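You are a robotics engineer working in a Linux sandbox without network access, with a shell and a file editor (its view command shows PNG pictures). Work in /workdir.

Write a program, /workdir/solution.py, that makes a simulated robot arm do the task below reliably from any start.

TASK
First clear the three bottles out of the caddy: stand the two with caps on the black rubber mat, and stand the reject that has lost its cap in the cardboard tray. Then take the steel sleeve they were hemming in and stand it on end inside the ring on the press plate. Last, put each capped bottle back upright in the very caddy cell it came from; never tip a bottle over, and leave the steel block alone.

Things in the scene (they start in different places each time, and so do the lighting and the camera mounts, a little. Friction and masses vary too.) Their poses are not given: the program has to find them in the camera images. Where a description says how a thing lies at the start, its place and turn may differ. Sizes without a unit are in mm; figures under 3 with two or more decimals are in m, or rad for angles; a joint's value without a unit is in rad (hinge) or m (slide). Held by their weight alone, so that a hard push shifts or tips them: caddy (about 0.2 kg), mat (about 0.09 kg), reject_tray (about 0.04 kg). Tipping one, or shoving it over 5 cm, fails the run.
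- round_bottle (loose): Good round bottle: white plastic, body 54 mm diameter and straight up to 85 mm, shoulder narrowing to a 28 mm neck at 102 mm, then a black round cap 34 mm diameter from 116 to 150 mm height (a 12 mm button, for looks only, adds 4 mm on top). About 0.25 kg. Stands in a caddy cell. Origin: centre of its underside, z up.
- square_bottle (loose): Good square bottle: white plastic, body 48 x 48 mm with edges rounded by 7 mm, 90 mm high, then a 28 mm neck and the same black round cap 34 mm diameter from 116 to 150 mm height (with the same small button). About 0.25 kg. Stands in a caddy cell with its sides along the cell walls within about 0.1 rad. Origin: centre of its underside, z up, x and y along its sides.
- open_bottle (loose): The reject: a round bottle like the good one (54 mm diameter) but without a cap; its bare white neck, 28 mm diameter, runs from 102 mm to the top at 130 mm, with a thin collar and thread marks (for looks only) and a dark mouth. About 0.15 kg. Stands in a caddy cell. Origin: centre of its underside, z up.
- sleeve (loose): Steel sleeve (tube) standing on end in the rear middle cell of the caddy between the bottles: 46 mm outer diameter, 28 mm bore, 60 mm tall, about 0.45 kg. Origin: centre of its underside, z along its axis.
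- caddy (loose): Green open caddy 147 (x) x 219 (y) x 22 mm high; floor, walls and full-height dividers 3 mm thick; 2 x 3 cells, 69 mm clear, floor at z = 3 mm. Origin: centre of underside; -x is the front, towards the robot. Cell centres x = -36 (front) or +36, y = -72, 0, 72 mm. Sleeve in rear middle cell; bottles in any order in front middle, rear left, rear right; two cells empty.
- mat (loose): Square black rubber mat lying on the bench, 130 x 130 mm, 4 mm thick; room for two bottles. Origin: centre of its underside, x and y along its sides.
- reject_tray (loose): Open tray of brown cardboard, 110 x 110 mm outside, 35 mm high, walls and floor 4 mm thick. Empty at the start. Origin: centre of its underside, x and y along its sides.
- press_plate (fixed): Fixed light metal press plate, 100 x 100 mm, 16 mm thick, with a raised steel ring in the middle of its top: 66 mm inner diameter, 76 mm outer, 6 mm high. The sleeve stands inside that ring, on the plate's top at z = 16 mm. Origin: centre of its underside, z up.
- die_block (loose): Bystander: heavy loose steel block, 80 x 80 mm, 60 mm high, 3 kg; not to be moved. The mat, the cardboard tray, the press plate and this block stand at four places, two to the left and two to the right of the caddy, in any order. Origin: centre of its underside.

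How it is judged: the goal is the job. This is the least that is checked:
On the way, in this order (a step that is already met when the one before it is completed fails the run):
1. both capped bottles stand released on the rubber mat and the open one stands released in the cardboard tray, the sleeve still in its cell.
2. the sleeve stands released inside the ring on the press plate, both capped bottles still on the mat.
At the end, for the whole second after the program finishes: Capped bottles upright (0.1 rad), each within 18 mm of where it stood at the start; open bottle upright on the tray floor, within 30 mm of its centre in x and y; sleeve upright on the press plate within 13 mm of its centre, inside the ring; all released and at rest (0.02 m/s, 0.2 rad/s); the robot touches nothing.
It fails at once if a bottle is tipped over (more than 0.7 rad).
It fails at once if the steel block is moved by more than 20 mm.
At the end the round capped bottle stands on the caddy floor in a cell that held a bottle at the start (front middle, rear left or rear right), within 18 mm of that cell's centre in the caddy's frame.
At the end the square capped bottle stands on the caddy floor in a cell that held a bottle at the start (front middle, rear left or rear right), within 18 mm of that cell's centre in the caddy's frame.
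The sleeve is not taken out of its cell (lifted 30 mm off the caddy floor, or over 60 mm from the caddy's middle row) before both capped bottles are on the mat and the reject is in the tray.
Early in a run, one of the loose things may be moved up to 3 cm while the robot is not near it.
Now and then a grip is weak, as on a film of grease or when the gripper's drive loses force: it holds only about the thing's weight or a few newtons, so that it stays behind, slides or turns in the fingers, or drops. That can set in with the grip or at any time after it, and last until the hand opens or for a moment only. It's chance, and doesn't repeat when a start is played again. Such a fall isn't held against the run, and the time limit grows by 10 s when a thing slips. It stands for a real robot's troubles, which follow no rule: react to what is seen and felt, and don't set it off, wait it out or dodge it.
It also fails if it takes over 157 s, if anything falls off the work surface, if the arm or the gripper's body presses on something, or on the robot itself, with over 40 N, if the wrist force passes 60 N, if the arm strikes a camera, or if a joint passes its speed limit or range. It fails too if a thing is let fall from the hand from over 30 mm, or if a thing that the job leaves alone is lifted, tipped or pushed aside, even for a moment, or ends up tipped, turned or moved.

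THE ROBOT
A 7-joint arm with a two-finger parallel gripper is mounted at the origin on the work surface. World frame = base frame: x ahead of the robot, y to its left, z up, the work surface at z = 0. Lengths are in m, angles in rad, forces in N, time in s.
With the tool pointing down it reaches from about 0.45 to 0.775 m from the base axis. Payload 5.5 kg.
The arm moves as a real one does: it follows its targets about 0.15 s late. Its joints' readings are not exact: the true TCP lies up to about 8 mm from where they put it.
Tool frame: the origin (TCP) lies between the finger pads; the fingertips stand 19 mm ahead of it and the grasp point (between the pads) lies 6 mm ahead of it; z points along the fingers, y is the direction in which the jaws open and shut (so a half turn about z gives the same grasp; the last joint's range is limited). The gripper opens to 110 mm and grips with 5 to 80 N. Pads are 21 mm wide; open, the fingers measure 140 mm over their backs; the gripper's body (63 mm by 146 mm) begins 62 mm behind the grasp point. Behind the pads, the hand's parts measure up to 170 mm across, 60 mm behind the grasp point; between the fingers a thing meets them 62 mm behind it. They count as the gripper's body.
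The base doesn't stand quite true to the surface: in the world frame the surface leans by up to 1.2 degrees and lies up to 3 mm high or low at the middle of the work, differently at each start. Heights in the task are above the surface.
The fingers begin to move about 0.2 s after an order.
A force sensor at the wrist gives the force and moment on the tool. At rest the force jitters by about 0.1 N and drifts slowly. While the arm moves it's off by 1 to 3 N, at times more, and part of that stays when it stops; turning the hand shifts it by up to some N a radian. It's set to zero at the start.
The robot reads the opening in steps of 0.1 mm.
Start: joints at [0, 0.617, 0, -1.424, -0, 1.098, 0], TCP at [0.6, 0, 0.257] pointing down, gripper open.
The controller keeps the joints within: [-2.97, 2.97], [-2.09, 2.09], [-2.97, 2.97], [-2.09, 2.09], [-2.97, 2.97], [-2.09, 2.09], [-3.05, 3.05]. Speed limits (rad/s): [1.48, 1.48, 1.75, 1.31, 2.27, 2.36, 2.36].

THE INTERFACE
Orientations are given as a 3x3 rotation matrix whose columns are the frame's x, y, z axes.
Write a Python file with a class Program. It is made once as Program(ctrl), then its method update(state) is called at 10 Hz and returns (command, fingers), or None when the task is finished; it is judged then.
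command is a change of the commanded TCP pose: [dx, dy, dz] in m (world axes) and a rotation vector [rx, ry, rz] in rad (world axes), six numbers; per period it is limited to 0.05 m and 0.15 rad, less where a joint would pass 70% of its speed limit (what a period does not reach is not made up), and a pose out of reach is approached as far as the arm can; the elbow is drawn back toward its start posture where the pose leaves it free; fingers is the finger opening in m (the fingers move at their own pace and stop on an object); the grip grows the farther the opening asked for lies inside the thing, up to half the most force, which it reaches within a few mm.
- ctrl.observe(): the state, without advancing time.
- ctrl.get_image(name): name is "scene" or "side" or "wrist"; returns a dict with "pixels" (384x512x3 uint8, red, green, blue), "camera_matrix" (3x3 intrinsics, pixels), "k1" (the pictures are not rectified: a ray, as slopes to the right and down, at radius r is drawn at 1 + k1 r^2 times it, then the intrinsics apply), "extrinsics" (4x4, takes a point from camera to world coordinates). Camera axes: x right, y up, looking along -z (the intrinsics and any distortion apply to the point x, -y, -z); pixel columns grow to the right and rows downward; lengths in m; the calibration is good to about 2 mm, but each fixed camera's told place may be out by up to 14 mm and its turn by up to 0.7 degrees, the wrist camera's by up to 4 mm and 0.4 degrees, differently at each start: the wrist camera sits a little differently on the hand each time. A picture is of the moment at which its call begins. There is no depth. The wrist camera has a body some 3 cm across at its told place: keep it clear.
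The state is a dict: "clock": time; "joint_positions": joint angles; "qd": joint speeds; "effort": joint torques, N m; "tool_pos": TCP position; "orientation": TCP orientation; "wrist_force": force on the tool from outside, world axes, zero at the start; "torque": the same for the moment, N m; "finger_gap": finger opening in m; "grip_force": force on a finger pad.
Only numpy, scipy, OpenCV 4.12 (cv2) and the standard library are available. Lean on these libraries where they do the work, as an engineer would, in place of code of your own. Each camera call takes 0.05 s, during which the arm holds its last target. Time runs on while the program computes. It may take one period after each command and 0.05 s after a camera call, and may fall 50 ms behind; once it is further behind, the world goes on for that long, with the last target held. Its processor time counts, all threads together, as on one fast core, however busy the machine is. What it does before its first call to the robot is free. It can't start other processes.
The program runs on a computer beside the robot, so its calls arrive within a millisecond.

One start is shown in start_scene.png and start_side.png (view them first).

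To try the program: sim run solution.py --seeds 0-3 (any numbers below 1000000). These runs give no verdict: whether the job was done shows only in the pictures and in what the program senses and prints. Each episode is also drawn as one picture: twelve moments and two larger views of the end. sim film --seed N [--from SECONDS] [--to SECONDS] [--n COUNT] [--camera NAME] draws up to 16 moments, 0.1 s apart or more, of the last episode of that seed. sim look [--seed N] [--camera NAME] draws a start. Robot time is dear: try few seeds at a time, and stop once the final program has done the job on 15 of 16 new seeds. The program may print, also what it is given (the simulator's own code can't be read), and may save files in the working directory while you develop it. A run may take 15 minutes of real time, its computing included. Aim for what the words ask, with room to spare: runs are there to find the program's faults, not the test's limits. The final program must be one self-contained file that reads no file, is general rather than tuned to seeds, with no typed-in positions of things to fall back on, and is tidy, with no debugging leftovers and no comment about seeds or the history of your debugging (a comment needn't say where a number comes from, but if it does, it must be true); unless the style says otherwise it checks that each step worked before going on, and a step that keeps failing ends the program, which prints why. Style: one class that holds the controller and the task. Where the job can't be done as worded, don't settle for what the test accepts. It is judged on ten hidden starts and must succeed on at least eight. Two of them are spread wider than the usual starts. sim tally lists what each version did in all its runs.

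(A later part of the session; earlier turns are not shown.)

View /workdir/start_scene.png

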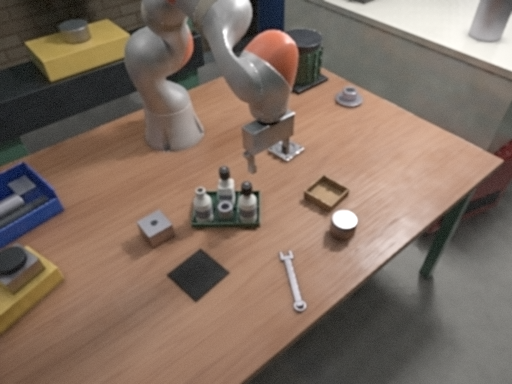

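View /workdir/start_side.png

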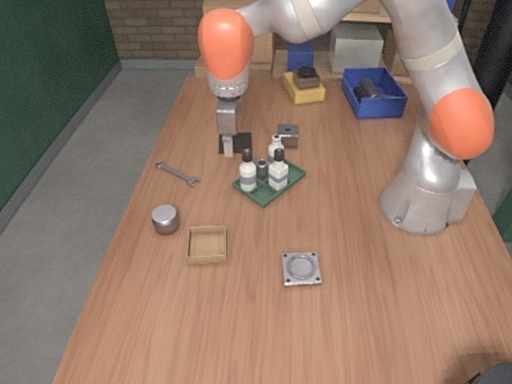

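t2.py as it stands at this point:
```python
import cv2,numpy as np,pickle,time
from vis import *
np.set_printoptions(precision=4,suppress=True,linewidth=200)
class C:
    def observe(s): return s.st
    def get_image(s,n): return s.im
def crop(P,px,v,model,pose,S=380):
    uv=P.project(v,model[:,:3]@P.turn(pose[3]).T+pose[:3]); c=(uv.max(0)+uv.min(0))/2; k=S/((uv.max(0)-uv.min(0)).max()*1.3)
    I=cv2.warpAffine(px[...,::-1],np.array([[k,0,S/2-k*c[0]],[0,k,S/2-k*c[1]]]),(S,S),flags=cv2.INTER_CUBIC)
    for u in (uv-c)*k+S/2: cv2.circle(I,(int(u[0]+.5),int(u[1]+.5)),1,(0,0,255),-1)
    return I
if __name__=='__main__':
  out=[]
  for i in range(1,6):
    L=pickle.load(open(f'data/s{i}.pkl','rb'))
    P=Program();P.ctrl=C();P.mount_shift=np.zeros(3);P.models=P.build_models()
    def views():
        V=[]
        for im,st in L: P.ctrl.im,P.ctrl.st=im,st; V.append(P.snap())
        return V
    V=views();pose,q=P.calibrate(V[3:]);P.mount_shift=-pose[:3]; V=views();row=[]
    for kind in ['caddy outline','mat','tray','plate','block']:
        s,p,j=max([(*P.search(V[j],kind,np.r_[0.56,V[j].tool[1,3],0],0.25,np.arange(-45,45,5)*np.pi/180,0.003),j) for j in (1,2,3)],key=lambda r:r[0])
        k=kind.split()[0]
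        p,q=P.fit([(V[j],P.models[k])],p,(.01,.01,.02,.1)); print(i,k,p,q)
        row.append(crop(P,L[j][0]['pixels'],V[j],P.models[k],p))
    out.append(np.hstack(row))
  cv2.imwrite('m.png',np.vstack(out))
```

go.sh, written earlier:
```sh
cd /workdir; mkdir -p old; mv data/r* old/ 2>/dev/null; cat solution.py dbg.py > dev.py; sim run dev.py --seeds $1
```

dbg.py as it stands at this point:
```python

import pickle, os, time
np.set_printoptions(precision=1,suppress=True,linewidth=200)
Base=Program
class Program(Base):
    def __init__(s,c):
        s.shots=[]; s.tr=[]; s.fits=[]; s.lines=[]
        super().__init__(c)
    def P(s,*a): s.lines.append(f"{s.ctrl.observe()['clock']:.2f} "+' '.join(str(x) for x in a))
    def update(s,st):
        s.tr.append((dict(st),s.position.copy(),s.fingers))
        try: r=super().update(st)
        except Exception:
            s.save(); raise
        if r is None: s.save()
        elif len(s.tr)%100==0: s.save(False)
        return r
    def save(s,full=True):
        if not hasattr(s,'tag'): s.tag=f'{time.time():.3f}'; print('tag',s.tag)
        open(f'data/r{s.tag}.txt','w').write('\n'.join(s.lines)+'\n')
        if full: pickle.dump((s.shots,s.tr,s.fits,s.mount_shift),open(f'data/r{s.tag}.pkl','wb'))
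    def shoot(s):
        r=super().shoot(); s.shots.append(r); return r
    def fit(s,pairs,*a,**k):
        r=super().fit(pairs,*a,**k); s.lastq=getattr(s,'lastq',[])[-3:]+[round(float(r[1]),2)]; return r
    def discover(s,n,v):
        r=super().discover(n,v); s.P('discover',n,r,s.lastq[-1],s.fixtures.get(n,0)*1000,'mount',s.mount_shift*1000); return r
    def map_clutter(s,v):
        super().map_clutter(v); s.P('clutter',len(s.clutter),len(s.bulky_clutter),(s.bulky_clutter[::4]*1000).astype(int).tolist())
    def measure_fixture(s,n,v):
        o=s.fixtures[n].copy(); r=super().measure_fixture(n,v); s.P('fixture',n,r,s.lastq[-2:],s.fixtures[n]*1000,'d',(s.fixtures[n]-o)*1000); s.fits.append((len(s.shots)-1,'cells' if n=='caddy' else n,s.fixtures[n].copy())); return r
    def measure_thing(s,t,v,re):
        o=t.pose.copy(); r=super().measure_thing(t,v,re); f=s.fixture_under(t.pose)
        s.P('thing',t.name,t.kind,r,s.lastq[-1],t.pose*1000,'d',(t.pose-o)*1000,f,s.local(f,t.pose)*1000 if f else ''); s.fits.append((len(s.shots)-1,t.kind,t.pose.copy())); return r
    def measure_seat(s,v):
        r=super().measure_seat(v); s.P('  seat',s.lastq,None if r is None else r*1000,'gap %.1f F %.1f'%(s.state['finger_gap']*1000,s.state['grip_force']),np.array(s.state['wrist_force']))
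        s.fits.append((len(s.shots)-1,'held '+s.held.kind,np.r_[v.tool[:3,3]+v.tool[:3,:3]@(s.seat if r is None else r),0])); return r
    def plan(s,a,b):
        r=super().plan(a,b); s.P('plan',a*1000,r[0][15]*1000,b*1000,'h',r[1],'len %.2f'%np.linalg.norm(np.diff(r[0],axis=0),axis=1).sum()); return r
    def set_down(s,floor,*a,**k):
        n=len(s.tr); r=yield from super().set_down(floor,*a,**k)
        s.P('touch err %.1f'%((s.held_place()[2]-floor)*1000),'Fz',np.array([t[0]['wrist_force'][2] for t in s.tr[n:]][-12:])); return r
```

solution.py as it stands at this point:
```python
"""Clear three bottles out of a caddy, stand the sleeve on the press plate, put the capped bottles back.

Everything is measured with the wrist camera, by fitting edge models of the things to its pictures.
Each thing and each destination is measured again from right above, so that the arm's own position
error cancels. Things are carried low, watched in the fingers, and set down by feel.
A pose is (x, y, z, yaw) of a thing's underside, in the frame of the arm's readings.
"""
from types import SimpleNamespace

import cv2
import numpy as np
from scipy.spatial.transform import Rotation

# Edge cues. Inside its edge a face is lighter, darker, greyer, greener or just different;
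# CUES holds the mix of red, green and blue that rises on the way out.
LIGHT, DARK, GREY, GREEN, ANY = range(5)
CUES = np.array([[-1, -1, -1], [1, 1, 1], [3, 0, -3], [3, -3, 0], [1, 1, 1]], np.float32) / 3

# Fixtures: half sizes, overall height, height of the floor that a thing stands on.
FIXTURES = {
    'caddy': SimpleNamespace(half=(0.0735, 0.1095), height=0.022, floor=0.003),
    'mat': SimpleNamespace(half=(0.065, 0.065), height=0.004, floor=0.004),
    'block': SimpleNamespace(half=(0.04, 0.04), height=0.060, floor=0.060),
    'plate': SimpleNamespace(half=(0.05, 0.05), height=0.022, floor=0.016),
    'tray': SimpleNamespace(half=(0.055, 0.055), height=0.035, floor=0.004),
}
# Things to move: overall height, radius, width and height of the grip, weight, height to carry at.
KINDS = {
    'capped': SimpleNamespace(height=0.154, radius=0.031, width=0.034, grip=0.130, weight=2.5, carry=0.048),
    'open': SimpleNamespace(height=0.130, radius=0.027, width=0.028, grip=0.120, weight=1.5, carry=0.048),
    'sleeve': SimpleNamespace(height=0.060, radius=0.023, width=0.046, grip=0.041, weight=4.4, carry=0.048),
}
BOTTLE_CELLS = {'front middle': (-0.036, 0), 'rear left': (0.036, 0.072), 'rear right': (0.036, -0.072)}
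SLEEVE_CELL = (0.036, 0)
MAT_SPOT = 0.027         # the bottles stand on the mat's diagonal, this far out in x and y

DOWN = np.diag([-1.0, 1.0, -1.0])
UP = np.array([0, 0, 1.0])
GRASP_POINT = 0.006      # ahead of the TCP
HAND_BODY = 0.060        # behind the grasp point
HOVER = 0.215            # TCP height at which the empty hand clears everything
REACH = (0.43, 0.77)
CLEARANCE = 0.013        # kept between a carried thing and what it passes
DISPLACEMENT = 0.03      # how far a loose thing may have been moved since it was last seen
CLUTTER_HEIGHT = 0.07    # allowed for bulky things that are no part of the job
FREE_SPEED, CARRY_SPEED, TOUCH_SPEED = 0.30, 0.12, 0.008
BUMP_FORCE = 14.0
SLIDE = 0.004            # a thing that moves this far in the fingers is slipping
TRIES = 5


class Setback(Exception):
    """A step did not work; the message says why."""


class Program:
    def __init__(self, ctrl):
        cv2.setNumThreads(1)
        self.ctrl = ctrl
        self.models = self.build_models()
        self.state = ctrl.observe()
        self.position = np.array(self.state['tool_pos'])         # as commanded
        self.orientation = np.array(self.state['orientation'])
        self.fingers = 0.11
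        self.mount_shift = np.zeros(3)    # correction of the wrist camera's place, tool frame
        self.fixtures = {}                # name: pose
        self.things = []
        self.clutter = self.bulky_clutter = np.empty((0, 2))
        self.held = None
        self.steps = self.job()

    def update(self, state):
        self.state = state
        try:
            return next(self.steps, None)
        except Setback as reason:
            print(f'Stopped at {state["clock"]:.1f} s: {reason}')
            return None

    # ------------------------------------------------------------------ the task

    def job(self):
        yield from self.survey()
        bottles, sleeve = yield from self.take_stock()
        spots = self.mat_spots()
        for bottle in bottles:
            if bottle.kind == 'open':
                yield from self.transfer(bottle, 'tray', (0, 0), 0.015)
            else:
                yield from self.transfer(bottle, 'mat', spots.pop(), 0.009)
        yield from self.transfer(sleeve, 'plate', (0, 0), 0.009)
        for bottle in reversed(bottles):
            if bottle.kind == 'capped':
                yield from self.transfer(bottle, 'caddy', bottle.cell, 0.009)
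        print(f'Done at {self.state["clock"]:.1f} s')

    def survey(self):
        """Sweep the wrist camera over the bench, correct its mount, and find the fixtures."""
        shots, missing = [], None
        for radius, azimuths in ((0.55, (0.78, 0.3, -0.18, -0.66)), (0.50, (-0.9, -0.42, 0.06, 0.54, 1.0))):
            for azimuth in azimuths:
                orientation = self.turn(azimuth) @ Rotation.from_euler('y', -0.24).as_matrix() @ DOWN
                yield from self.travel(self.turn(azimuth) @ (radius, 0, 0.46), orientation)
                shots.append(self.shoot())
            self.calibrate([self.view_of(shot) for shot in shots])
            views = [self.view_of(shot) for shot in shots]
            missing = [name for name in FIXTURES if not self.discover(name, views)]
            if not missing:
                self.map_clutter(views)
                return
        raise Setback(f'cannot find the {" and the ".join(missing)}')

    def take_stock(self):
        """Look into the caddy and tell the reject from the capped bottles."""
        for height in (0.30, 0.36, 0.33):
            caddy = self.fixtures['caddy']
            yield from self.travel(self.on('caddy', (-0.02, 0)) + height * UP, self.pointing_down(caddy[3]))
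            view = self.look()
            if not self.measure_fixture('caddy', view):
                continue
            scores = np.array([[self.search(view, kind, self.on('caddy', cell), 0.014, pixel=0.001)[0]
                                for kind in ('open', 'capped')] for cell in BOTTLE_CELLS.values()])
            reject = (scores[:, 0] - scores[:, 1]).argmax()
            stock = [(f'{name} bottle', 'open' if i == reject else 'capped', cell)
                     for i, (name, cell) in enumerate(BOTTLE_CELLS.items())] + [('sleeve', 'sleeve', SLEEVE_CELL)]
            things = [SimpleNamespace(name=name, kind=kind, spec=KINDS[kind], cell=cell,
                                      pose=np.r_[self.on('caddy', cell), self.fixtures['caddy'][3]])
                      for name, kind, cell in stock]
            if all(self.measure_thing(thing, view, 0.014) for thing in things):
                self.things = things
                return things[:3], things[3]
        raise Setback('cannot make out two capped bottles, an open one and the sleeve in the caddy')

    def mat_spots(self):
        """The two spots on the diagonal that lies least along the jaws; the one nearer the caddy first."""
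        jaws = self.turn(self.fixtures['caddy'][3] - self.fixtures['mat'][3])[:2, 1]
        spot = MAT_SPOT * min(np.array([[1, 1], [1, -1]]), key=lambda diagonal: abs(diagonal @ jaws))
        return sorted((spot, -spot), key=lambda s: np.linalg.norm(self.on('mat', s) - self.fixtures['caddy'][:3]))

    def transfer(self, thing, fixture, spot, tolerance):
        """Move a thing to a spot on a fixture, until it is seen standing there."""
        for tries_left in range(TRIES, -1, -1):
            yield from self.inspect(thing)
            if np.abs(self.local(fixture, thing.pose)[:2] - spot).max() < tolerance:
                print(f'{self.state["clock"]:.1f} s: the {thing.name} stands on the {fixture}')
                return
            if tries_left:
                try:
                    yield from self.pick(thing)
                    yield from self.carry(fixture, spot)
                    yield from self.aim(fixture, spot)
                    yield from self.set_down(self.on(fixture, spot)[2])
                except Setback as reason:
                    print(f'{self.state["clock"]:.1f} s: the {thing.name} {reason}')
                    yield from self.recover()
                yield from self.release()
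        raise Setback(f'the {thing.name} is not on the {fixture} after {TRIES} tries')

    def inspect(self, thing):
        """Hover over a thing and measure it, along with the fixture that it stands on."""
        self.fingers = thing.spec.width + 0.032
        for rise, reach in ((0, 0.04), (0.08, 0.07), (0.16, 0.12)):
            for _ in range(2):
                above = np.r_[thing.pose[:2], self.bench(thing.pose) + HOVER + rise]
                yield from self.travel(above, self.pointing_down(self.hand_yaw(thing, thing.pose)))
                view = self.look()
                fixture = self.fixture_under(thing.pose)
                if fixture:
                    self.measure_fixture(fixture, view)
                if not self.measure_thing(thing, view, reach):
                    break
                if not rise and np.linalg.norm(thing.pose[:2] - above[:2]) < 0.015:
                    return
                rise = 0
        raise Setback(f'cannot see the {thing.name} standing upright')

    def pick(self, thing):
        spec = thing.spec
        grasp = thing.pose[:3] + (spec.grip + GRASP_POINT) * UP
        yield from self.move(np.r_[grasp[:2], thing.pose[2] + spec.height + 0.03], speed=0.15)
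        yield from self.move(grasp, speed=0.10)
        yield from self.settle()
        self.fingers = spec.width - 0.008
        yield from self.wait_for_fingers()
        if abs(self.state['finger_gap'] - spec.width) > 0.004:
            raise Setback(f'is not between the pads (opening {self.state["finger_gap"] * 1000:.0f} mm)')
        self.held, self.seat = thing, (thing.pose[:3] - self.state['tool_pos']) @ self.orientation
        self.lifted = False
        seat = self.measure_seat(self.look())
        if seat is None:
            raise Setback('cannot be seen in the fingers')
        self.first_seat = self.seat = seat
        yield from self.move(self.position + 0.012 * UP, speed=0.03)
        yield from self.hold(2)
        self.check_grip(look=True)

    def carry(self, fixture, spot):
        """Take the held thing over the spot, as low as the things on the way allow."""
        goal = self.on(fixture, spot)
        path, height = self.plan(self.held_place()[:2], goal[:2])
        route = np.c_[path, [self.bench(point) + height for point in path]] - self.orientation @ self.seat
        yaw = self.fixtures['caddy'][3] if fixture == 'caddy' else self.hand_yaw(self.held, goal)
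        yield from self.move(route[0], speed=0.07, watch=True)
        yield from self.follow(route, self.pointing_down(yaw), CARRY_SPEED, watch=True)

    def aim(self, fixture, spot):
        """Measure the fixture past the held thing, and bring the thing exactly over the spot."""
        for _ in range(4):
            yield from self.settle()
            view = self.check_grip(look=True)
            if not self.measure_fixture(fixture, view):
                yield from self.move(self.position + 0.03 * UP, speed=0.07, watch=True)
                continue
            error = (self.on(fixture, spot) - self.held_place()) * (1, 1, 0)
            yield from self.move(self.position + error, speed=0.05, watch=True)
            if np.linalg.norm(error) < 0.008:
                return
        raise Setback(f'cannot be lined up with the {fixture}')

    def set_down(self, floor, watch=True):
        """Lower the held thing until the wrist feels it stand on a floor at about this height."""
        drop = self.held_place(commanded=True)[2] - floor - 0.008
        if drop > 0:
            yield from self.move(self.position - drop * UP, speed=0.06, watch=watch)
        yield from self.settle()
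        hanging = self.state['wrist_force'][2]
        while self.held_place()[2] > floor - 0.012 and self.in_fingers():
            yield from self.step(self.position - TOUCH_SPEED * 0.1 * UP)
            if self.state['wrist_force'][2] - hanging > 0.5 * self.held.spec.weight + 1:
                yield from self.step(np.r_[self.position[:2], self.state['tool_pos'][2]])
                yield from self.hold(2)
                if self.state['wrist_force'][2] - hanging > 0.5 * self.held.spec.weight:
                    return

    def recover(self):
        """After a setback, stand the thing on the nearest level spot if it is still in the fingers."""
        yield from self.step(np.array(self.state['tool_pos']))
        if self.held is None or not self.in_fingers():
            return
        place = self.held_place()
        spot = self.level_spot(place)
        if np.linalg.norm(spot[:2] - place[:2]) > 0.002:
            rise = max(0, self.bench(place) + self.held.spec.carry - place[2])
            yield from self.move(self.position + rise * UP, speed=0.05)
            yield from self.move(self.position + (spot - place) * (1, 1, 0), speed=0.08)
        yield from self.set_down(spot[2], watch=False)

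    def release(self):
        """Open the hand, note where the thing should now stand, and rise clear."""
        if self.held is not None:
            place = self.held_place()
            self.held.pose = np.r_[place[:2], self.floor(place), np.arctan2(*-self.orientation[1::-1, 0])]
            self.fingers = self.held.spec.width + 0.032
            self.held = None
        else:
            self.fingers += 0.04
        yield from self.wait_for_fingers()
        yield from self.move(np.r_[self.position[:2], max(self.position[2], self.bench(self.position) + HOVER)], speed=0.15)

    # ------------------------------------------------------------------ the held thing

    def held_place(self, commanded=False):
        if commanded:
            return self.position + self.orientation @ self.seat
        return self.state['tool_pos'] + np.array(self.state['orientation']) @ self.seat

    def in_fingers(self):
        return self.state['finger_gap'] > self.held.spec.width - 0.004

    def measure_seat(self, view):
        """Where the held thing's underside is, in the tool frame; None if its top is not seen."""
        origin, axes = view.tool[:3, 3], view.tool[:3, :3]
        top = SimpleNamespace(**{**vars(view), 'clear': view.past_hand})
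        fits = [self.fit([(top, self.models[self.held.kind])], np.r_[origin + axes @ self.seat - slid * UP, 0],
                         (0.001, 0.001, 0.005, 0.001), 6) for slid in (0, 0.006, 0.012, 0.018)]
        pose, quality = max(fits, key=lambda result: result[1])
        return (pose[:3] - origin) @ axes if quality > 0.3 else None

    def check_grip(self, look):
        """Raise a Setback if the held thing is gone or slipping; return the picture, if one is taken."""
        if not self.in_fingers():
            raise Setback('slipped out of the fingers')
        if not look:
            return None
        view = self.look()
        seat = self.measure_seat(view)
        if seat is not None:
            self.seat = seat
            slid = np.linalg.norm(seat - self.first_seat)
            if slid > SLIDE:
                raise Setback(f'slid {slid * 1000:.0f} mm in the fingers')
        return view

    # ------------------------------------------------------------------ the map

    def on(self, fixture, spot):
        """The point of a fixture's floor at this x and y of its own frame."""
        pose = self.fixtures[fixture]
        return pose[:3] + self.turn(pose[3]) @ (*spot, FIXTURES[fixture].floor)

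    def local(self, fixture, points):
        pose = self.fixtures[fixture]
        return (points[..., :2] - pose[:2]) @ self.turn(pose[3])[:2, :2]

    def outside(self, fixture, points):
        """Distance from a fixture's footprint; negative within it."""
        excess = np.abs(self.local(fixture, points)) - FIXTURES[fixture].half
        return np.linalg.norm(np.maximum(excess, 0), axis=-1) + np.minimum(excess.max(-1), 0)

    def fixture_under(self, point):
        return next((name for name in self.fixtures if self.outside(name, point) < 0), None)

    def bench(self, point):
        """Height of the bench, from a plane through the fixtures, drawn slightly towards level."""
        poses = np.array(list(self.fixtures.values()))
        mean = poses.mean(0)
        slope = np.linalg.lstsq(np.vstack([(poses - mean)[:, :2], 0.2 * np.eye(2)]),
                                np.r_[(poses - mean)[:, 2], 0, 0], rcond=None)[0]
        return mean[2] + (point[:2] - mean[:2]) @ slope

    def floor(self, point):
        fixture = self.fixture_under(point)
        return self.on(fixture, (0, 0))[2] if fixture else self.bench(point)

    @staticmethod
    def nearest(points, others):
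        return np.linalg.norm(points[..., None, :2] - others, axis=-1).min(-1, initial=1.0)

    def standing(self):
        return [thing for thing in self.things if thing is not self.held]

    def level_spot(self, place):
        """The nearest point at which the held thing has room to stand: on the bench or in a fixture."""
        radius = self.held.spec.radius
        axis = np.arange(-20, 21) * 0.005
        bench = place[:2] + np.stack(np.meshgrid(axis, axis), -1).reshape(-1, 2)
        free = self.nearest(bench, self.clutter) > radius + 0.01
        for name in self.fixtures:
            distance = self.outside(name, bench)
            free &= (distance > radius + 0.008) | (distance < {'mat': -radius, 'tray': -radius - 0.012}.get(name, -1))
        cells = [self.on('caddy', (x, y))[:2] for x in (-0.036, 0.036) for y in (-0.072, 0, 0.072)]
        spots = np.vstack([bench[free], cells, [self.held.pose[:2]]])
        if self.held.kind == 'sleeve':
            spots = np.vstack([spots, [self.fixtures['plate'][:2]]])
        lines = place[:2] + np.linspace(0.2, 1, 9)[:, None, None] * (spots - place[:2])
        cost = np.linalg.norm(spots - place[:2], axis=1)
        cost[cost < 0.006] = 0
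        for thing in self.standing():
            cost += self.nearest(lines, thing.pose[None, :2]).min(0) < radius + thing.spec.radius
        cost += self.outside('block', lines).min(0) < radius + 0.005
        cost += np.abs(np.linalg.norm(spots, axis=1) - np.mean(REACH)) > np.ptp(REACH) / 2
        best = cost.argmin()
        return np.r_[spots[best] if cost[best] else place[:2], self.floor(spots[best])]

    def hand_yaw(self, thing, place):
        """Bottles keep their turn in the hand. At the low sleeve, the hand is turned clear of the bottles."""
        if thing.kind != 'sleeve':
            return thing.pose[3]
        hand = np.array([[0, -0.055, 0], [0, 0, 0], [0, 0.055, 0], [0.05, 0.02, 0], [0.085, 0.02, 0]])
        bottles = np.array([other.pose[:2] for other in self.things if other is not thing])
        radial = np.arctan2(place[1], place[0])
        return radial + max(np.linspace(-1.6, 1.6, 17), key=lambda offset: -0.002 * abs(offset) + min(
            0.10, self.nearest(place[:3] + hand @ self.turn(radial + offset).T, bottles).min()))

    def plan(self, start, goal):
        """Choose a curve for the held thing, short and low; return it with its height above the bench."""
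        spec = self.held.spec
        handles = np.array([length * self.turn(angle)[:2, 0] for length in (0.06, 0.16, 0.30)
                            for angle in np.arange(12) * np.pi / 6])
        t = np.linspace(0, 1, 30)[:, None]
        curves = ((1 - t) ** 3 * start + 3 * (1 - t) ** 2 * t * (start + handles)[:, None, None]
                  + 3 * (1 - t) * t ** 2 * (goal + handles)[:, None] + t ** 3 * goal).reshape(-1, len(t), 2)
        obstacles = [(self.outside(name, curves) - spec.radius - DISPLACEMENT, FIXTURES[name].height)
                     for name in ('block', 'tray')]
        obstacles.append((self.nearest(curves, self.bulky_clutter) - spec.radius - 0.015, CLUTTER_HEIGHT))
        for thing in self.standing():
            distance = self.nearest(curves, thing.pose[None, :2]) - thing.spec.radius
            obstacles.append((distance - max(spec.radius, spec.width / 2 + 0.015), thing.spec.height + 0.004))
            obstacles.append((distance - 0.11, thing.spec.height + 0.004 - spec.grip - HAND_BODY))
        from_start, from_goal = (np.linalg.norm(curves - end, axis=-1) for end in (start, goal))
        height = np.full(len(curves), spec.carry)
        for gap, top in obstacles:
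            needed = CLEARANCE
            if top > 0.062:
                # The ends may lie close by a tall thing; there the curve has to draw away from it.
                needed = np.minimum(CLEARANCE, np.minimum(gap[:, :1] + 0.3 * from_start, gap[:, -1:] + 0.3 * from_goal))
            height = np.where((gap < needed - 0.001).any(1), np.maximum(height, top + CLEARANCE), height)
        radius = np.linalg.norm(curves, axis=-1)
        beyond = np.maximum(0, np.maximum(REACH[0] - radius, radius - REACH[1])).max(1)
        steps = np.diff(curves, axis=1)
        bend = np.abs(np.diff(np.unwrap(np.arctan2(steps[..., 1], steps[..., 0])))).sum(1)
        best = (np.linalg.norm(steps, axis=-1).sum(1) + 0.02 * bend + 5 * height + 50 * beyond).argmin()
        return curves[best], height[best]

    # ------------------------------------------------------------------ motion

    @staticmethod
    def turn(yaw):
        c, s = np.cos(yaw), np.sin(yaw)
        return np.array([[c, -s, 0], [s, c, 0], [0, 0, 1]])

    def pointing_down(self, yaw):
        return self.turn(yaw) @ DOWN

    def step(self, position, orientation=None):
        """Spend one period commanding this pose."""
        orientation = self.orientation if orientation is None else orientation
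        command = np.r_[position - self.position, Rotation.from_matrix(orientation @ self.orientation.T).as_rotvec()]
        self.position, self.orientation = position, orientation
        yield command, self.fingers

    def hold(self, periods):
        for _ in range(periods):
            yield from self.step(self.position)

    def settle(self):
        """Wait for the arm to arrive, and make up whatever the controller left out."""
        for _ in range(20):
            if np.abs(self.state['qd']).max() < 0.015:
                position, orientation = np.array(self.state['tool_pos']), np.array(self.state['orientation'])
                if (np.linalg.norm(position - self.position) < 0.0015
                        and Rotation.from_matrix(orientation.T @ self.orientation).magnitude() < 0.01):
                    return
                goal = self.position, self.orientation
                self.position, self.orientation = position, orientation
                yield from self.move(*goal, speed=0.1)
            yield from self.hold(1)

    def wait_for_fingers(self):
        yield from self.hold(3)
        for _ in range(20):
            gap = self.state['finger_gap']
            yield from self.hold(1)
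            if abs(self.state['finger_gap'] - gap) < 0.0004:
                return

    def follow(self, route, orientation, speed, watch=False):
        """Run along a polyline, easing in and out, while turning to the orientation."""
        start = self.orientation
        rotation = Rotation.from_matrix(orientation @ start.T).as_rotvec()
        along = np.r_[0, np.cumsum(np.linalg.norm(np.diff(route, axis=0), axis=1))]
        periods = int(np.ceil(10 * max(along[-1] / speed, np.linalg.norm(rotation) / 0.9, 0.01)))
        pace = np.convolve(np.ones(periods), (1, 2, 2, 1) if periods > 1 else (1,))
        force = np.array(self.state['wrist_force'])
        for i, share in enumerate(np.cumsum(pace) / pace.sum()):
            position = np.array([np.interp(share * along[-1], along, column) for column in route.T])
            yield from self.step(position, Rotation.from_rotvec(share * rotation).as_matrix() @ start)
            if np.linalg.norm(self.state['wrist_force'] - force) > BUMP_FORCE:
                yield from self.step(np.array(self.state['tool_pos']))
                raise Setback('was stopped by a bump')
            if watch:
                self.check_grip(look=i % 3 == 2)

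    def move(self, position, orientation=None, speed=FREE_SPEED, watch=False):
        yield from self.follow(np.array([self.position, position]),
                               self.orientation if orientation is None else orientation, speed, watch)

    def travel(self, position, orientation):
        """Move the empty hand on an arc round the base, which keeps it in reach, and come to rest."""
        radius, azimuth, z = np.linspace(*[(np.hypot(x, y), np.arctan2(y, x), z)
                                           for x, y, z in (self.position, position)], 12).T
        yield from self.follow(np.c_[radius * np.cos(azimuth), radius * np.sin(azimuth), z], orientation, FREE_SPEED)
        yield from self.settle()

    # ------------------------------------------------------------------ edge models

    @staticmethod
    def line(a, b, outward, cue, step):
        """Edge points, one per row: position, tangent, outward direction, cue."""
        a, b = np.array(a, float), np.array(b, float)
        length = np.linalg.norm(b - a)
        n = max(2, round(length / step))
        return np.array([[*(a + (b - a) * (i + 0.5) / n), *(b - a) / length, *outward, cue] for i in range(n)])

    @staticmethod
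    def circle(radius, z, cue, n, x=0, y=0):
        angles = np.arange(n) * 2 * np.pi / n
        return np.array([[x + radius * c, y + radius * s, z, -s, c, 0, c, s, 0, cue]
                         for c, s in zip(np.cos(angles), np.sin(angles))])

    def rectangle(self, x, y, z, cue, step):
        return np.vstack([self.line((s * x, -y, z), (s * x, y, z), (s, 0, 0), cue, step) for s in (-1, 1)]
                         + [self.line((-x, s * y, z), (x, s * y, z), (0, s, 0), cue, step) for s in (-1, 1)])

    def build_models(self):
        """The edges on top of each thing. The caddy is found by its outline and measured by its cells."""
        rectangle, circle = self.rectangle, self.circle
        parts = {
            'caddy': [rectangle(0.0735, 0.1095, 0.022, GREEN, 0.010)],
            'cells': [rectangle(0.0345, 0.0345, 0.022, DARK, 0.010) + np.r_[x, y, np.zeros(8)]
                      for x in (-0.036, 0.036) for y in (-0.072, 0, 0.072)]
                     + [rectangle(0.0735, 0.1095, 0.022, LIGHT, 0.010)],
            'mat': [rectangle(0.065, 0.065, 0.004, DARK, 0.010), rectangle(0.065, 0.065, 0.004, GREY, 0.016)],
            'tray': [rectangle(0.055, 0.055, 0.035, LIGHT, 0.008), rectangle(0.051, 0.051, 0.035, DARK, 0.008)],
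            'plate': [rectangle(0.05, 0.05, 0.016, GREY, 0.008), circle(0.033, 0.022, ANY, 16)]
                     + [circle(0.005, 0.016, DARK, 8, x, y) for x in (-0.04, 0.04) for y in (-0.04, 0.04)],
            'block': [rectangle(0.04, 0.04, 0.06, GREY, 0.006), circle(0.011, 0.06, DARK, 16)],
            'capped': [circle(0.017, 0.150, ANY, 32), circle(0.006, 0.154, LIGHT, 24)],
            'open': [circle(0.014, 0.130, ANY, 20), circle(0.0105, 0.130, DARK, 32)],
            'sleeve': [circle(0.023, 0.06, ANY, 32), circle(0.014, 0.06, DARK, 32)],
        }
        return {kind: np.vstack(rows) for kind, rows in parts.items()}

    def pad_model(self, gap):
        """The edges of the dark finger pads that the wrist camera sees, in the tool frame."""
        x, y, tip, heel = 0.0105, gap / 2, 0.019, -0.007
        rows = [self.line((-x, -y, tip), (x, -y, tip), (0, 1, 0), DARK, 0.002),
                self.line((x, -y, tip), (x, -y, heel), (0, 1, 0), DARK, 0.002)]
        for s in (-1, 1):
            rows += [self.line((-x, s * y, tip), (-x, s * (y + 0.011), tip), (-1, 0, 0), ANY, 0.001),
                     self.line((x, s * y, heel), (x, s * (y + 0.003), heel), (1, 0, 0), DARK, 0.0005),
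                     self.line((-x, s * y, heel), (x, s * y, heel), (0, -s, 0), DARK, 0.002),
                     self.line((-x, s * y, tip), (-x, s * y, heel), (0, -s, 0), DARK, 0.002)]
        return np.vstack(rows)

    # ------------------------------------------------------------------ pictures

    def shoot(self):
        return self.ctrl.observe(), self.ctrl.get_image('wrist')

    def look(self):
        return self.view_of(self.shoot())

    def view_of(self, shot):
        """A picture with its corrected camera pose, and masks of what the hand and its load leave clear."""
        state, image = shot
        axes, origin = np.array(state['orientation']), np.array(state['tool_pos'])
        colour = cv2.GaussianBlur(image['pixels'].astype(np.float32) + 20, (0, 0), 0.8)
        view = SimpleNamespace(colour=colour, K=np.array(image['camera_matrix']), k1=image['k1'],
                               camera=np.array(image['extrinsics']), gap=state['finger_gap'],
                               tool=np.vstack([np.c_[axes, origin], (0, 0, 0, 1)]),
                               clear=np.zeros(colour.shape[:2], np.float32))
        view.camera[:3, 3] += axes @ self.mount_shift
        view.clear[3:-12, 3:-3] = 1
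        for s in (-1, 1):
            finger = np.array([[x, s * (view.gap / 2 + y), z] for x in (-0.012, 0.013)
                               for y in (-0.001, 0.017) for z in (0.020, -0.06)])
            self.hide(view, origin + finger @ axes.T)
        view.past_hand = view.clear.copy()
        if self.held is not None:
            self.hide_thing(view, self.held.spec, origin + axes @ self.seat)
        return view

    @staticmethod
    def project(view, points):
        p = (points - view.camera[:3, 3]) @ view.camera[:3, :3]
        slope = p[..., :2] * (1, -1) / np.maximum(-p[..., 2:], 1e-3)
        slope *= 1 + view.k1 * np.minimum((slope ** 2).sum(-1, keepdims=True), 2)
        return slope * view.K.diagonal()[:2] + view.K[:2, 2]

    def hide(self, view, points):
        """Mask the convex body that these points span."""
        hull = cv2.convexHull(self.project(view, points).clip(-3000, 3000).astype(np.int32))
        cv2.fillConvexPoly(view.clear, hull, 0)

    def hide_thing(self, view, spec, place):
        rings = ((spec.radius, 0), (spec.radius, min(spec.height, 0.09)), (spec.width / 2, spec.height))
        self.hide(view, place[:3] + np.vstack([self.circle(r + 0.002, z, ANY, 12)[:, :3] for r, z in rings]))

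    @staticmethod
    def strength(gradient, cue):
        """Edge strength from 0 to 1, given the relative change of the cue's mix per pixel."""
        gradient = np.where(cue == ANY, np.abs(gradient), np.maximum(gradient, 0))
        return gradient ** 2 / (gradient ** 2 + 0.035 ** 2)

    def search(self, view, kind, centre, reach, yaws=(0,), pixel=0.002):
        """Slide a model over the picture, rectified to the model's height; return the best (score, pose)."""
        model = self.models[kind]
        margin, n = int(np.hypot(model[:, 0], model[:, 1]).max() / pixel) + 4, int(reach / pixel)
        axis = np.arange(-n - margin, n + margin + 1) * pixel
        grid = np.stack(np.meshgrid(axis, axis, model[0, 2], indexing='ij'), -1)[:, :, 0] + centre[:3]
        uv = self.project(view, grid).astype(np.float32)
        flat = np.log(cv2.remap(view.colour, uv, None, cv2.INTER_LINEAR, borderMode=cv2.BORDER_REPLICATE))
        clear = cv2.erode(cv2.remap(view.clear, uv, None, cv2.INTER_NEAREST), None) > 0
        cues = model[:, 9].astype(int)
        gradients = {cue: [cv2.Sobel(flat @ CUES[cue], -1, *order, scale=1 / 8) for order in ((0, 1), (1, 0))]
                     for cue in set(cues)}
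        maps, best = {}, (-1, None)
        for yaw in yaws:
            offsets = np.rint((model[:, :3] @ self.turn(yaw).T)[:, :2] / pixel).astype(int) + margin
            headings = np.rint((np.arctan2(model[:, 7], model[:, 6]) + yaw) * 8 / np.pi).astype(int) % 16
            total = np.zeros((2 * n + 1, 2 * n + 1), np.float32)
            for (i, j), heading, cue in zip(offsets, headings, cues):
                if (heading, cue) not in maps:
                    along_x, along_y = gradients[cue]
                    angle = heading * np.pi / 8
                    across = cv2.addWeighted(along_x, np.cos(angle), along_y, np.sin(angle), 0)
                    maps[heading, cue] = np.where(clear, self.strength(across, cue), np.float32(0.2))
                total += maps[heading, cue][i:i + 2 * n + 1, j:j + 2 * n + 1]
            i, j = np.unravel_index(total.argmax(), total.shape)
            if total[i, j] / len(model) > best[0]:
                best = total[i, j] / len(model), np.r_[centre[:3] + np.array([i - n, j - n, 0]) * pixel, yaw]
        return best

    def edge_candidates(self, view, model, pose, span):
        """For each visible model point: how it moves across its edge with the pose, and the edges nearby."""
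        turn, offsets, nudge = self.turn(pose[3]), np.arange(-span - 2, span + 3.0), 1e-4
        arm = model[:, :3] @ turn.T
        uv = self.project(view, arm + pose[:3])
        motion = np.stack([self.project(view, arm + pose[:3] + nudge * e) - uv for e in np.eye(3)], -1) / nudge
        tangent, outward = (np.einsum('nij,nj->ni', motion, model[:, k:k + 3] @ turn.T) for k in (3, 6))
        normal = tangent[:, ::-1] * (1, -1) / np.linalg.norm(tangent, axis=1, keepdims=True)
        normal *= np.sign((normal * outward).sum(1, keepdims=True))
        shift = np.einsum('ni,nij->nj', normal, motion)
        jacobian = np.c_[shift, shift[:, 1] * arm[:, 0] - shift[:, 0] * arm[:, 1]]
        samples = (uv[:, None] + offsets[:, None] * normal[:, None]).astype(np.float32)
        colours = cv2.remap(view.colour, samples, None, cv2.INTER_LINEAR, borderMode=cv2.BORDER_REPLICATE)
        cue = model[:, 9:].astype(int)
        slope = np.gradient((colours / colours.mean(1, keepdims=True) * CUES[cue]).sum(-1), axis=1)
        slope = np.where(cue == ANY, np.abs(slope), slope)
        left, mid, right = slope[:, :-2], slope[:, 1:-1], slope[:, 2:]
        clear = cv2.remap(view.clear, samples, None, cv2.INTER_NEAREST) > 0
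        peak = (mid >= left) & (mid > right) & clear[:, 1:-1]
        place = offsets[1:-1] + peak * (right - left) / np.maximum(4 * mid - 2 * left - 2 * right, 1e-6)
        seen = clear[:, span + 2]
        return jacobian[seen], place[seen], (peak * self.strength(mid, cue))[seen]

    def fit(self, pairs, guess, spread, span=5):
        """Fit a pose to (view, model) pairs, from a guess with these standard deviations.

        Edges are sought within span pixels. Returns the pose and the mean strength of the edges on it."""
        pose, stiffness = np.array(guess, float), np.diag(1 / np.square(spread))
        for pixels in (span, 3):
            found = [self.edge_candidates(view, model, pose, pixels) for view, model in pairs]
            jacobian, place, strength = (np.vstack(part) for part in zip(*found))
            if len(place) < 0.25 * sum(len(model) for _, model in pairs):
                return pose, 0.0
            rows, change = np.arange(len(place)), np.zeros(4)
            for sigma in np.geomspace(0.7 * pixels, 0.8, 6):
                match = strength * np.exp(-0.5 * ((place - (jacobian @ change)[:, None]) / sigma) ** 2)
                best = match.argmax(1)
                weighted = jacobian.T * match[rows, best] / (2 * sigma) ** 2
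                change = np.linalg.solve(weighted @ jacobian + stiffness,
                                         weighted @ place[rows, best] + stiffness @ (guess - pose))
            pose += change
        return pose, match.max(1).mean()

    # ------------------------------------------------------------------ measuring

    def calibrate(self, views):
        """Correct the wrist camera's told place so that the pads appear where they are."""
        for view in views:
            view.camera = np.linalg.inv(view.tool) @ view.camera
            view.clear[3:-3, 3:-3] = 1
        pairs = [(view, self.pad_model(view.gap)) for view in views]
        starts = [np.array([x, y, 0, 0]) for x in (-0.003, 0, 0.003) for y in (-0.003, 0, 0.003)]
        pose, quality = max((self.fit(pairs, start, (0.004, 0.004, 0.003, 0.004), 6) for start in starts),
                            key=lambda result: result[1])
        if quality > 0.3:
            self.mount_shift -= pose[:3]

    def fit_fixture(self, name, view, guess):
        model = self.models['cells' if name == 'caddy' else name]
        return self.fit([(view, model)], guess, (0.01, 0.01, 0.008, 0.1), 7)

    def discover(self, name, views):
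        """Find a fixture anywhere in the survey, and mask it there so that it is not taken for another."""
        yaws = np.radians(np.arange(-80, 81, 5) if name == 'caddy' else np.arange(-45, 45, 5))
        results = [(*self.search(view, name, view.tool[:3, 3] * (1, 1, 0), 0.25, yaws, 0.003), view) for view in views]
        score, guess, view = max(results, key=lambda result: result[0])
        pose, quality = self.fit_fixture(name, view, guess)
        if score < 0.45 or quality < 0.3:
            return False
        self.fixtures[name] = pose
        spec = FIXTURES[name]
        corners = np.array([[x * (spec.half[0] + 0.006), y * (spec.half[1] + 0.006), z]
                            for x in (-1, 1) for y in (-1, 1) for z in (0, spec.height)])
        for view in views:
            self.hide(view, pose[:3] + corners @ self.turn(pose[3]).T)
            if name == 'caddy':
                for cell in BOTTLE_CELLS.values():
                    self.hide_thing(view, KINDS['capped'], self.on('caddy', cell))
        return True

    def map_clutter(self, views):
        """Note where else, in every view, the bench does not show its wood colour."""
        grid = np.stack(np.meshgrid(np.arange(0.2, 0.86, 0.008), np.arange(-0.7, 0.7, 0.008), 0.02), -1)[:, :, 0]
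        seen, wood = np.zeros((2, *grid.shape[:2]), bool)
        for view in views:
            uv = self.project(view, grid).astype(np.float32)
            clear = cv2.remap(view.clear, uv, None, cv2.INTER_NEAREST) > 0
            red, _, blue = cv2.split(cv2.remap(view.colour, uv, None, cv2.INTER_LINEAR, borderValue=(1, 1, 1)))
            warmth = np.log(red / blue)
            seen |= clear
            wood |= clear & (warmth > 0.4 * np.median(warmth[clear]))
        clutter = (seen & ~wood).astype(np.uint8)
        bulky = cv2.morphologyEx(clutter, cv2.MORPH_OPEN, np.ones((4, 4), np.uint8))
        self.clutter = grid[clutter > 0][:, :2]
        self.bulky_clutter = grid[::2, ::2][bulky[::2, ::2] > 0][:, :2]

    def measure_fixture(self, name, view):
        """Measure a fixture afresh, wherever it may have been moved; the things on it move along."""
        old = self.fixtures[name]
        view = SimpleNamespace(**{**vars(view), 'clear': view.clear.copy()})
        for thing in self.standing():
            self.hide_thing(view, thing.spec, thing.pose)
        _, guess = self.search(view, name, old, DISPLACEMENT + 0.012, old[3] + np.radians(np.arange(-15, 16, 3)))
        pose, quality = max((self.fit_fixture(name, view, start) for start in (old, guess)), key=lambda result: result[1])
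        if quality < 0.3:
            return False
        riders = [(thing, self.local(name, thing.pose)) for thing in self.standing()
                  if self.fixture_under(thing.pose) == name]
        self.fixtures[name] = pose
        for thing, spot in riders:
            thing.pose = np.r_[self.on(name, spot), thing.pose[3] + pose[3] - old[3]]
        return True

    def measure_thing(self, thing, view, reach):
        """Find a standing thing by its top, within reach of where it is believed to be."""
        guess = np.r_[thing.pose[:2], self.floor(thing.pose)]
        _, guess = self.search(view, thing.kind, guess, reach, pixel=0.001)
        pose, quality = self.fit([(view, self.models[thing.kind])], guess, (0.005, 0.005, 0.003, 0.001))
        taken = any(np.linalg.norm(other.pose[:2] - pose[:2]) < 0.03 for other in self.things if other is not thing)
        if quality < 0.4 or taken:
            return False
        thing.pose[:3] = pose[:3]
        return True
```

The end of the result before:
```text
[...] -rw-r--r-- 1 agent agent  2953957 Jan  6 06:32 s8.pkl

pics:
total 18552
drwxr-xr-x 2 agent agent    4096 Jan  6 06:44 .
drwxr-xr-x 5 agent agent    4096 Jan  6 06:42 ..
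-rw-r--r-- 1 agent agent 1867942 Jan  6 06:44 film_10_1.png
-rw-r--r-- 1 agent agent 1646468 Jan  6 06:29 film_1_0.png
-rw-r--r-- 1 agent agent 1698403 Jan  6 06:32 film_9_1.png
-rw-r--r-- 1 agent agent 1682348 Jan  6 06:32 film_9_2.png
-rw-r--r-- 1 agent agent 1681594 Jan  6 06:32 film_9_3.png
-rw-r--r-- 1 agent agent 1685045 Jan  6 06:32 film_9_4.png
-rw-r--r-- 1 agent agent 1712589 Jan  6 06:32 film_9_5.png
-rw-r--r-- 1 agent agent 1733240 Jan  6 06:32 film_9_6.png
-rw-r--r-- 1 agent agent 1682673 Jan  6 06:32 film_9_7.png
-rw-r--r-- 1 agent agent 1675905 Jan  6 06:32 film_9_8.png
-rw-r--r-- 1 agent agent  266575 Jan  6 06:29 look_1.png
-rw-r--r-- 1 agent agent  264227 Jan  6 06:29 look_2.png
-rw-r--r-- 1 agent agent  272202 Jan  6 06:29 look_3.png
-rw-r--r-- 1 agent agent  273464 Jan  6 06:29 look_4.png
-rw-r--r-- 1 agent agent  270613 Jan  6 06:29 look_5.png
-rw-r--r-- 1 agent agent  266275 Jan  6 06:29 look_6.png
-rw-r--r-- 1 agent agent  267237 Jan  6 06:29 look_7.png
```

```bash
cd /workdir; python3 - <<'E'
s=open('solution.py').read()
def rep(a,b):
    global s
    assert s.count(a)==1,a
    s=s.replace(a,b)
rep("0.30, 0.12, 0.008","0.35, 0.13, 0.005")
rep("""        self.held, self.seat = thing, (thing.pose[:3] - self.state['tool_pos']) @ self.orientation
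        self.lifted = False
        seat = self.measure_seat(self.look())
        if seat is None:
            raise Setback('cannot be seen in the fingers')
        self.first_seat = self.seat = seat
""","""        self.held = thing
        self.seat = (thing.pose[:3] - self.state['tool_pos']) @ self.orientation * (1, 0, 1)
        self.first_seat = self.seat
        self.first_sight = self.measure_seat(self.look())
        if self.first_sight is None:
            raise Setback('cannot be seen in the fingers')
""")
rep("origin + axes @ self.seat - slid * UP, 0]","origin + axes @ self.first_seat - slid * UP, 0]")
rep("if quality > 0.3 else None","if quality > 0.25 else None")
rep("""        seat = self.measure_seat(view)
        if seat is not None:
            self.seat = seat
            slid = np.linalg.norm(seat - self.first_seat)
            if slid > SLIDE:
                raise""","""        sight = self.measure_seat(view)
        if sight is not None:
            slid = np.linalg.norm(sight - self.first_sight)
            if slid > SLIDE:
                self.seat = self.first_seat + sight - self.first_sight
                raise""")
rep("""        self.held = None
        self.steps""","""        self.held = None
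        self.seat = None                  # the held thing's underside, tool frame
        self.first_seat = None            # the same when it was gripped
        self.first_sight = None           # and as the camera saw it then
        self.steps""")
rep("- floor - 0.008","- floor - 0.007")
rep("self.state['tool_pos'][2]])\n                yield from self.hold(2)","self.state['tool_pos'][2] + 0.0001])\n                yield from self.hold(2)")
rep("""        for _ in range(20):
            if np.abs(self.state['qd']).max() < 0.015:
                position, orientation = np.array(self.state['tool_pos']), np.array(self.state['orientation'])
                if (np.linalg.norm(position - self.position) < 0.0015
                        and Rotation.from_matrix(orientation.T @ self.orientation).magnitude() < 0.01):
                    return
                goal = self.position, self.orientation
                self.position, self.orientation = position, orientation
                yield from self.move(*goal, speed=0.1)
            yield from self.hold(1)
""","""        def near(position, orientation, distance):
            return (np.linalg.norm(self.state['tool_pos'] - position) < distance
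                    and np.linalg.norm(self.state['orientation'] - orientation) < 5 * distance)

        for _ in range(20):
            if near(self.position, self.orientation, 0.0007):
                return
            before = self.state['tool_pos'], self.state['orientation']
            yield from self.hold(1)
            if near(*before, 0.0002) and not near(self.position, self.orientation, 0.0007):
                goal = self.position, self.orientation
                self.position, self.orientation = np.array(self.state['tool_pos']), np.array(self.state['orientation'])
                yield from self.move(*goal, speed=0.1)
""")
open('solution.py','w').write(s)
d=open('dbg.py').read()
d=d.replace("pickle.dump((s.shots,","pickle.dump(([(a,{**b,'pixels':cv2.imencode('.jpg',b['pixels'],[1,97,cv2.IMWRITE_JPEG_SAMPLING_FACTOR,cv2.IMWRITE_JPEG_SAMPLING_FACTOR_444])[1]}) for a,b in s.shots],")
d+='''    def settle(s):
        t=s.state['clock']; r=yield from super().settle()
        if s.state['clock']-t>0.75: s.P('slow settle %.1f'%(s.state['clock']-t))
    def recover(s):
        s.P('RECOVER'); yield from super().recover()
'''
open('dbg.py','w').write(d)
E
cat > ov.py <<'E'
import sys,pickle,cv2,numpy as np,glob
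from solution import *
class C:
    def observe(s): return dict(tool_pos=np.zeros(3),orientation=np.eye(3))
def load(tag):
    shots,tr,fits,ms=pickle.load(open(glob.glob(f'*/r*{tag}.pkl')[0],'rb'))
    for a,b in shots: b['pixels']=cv2.imdecode(b['pixels'],1)
    P=Program(C());P.mount_shift=ms
    return P,shots,tr,fits
if __name__=='__main__':
    from t2 import crop
    P,shots,tr,fits=load(sys.argv[1]); t0,t1=map(float,sys.argv[2:4]); mode=sys.argv[4]
    out=[];last=-9
    if mode=='raw':
        sel=[s for s in shots if t0<=s[0]['clock']<=t1]
        for st,im in sel[::max(1,-(-len(sel)//12))]:
            I=im['pixels'][...,::-1].copy();cv2.putText(I,'%.2f'%st['clock'],(5,20),0,.6,(0,255,0),2);out.append(I)
        n=4
    else:
      n=7
      for i,k,p in fits:
        t=shots[i][0]['clock']
        if not t0<=t<=t1: continue
        if k.startswith('held'):
            if t-last<float(mode): continue
            last=t
        I=crop(P,shots[i][1]['pixels'],P.view_of(shots[i]),P.models[k.split()[-1]],p,280);cv2.putText(I,'%.2f'%t,(5,20),0,.6,(0,255,0),2);out.append(I)
    while len(out)%n: out.append(out[0]*0)
    cv2.imwrite('m.png',np.vstack([np.hstack(out[i:i+n]) for i in range(0,len(out),n)]))
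E
bash go.sh 2-5; grep -H -E "slow|touch|plan|RECOV|False|clutter" data/r*.txt | cut -c14-200
```

```text
seed 2: ran (103.14 s, 1.69 s of it while the program computed)
  peaks (forces smoothed over 0.04 s; joint_speed as a share of its limit): {'wrist_N': 25.52, 'joint_speed': 0.41}
  printed:
    tag 1799217983.832
    23.7 s: the front middle bottle stands on the tray
    40.6 s: the rear left bottle stands on the mat
    54.3 s: the rear right bottle stands on the mat
    70.5 s: the sleeve stands on the plate
    85.8 s: the rear right bottle stands on the caddy
    101.7 s: the rear left bottle stands on the caddy
    Done at 101.7 s
seed 3: stopped at 33.42 s: the force at the wrist passed 60 N (33.42 s, 1.15 s of it while the program computed)
  peaks (forces smoothed over 0.04 s; joint_speed as a share of its limit): {'wrist_N': 66.41, 'joint_speed': 0.33}
  printed:
    tag 1799217981.996
    24.5 s: the front middle bottle stands on the mat
    31.6 s: the rear left bottle slid 13 mm in the fingers
seed 4: ran (96.97 s, 1.27 s of it while the program computed)
  peaks (forces smoothed over 0.04 s; joint_speed as a share of its limit): {'wrist_N': 28.76, 'joint_speed': 0.51}
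  printed:
    tag 1799217982.747
    23.3 s: the front middle bottle stands on the mat
    36.4 s: the rear left bottle stands on the mat
    51.0 s: the rear right bottle stands on the tray
    67.1 s: the sleeve stands on the plate
    81.2 s: the rear left bottle stands on the caddy
    95.5 s: the front middle bottle stands on the caddy
    Done at 95.5 s
seed 5: ran (109.54 s, 1.64 s of it while the program computed)
  peaks (forces smoothed over 0.04 s; joint_speed as a share of its limit): {'wrist_N': 16.66, 'joint_speed': 0.53}
  printed:
    tag 1799217981.976
    24.7 s: the front middle bottle stands on the mat
    42.2 s: the rear left bottle stands on the mat
    57.6 s: the rear right bottle stands on the tray
    75.6 s: the sleeve stands on the plate
    91.0 s: the rear left bottle stands on the caddy
    108.0 s: the front middle bottle stands on the caddy
    Done at 108.0 s
seed 2 drawn, picture: /workdir/pics/film_14_2.png
seed 3 drawn, picture: /workdir/pics/film_14_3.png
seed 4 drawn, picture: /workdir/pics/film_14_4.png
seed 5 drawn, picture: /workdir/pics/film_14_5.png
4 run
981.976.txt:7.51 clutter 139 25 [[792, 132], [808, 148], [808, 164], [824, 180], [840, 196], [280, 692], [344, 692]]
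981.976.txt:13.71 plan [530.8 128.7] [ 482.7 -124.8] [ 439.3 -356.3] h 0.048 len 0.49
981.976.txt:22.96 touch err -0.8 Fz [-2.2 -2.2 -2.2 -2.3 -2.2 -1.9 -1.9 -2.1  4.3  9.8  2.  -0.1]
981.976.txt:30.45 plan [592.3 210. ] [480.4 -33.7] [ 489.6 -297.7] h 0.048 len 0.56
981.976.txt:40.55 touch err -1.0 Fz [-1.8 -1.7 -2.  -1.8 -1.9 -1.6 -1.7 -1.7 11.3 16.9  5.8  2.5]
981.976.txt:47.45 plan [612.9  65.1] [520.3 192.5] [546.7 351.6] h 0.048 len 0.35
981.976.txt:55.90 touch err -2.8 Fz [-1.7 -2.1 -1.7 -1.9 -1.7 -2.2 -2.  -1.6  3.6  8.5  1.9  0.2]
981.976.txt:62.82 plan [601.7 137.4] [ 599.2 -135.1] [ 597.  -383.8] h 0.06999999999999999 len 0.52
981.976.txt:73.37 touch err -1.7 Fz [-4.2 -4.1 -4.1 -4.2 -4.4 -4.2 -4.2 -4.4  3.9  8.1  2.6  0.9]
981.976.txt:80.25 plan [ 490.5 -296.4] [545.8 -30.9] [595.7 211.4] h 0.048 len 0.52
981.976.txt:89.25 touch err 1.9 Fz [-2.2 -2.  -1.8 -2.  -2.  -2.  -2.1 -2.2  8.4 13.1  4.3  1.6]
981.976.txt:96.65 plan [ 439.4 -354.4] [ 489.2 -101. ] [534.1 130.4] h 0.048 len 0.49
981.976.txt:106.35 touch err -2.1 Fz [-2.5 -2.1 -2.1 -2.2 -2.3 -2.  -1.9 -2.1 10.5 15.8  4.5  1.7]
981.996.txt:7.46 clutter 130 25 [[824, 164], [840, 180], [840, 196], [840, 212], [856, 228], [280, 692], [344, 692]]
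981.996.txt:13.22 plan [ 512.1 -108.1] [549.1  92.6] [604.6 270.5] h 0.048 len 0.39
981.996.txt:22.88 touch err -0.8 Fz [-2.2 -2.2 -2.3 -2.6 -2.4 -2.4 -2.2 -2.2  1.2  6.3  0.3 -1.3]
981.996.txt:29.50 plan [590.7 -42.9] [516.2 -71.1] [ 490.3 -317.6] h 0.048 len 0.34
981.996.txt:31.60 RECOVER
982.747.txt:7.32 clutter 91 14 [[824, 132], [824, 164], [328, 676], [328, 692]]
982.747.txt:13.60 plan [538.2 115.6] [442.5 203.9] [353.7 285. ] h 0.048 len 0.25
982.747.txt:21.70 touch err 0.1 Fz [-2.9 -3.  -2.7 -2.8 -2.8 -2.6 -2.7 -1.3 20.4 29.  11.2  5.6]
982.747.txt:28.05 plan [611.1 187. ] [508.3 166.1] [398.  249.3] h 0.048 len 0.25
982.747.txt:34.80 touch err 1.5 Fz [-3.  -2.8 -3.  -3.  -3.3 -2.9 -2.9 -3.  17.1 23.2  8.2  3.7]
982.747.txt:41.20 plan [607.8  42.2] [490.7 -60. ] [ 398.7 -169.8] h 0.048 len 0.30
982.747.txt:49.30 touch err -2.1 Fz [-1.8 -1.8 -1.5 -1.4 -1.3 -1.5 -1.4 -1.4 14.4 24.9  8.4  3.5]
982.747.txt:56.55 plan [608.7 112.5] [ 545.6 -110.6] [ 487.3 -314.4] h 0.048 len 0.44
982.747.txt:64.90 touch err 0.6 Fz [-4.3 -4.  -3.8 -4.5 -4.3 -4.3 -4.4 -4.3  1.4  9.7  1.2 -1.7]
982.747.txt:72.80 plan [398.  248.2] [515.4 165.1] [610.4 185.4] h 0.048 len 0.25
982.747.txt:79.65 touch err 0.8 Fz [-3.2 -3.1 -3.3 -3.2 -3.  -2.8 -2.8 -3.   5.3  9.7  2.6  0.5]
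982.747.txt:85.95 plan [343.  302.7] [435.8 197.1] [537.1 115.5] h 0.048 len 0.27
982.747.txt:93.75 touch err -3.3 Fz [-2.7 -2.5 -2.7 -2.6 -2.9 -3.4 -3.3 -3.1  0.4  9.3  1.2 -0.9]
983.832.txt:7.58 clutter 137 22 [[760, 180], [776, 196], [776, 212], [792, 228], [328, 676], [328, 692]]
983.832.txt:13.74 plan [608.4  -4.9] [ 505.2 -141.4] [ 410.7 -267.1] h 0.048 len 0.33
983.832.txt:22.04 touch err -1.9 Fz [-1.3 -1.2 -1.3 -1.3 -1.3 -1.4 -1.2 -1.1 18.1 25.6  9.6  4.5]
983.832.txt:29.06 plan [673.5  73.2] [568.3 -61.5] [ 514.6 -403.9] h 0.048 len 0.53
983.832.txt:38.86 touch err -1.5 Fz [-2.  -1.8 -1.7 -2.2 -2.3 -2.2 -2.1 -2.1  8.8 12.2  3.9  1.6]
983.832.txt:45.56 plan [689.1 -70.3] [ 628.7 -217.5] [ 572.7 -352.7] h 0.048 len 0.31
983.832.txt:52.71 touch err 1.7 Fz [-2.  -2.  -2.3 -2.  -1.9 -2.  -1.9 -2.1  3.4  7.9  1.7 -0.1]
983.832.txt:59.98 plan [681.9   3.3] [589.9 172.7] [505.4 328.1] h 0.048 len 0.37
983.832.txt:68.28 touch err -1.9 Fz [-4.7 -4.5 -4.6 -4.8 -4.5 -4.7 -4.3 -4.3 -0.7  7.4 -0.2 -2.5]
983.832.txt:76.42 plan [ 572.6 -352. ] [ 633.5 -204.5] [689.9 -69. ] h 0.048 len 0.31
983.832.txt:84.08 touch err -0.6 Fz [-2.2 -2.2 -2.2 -2.3 -2.4 -2.3 -2.3 -2.3  7.3 11.1  3.2  1. ]
983.832.txt:90.75 plan [ 515.  -401.5] [ 588.1 -113.9] [676.2  73.7] h 0.048 len 0.51
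983.832.txt:99.95 touch err 0.4 Fz [-2.  -1.8 -2.1 -2.2 -1.9 -1.9 -2.  -2.1  7.6 11.   3.1  1. ]
```

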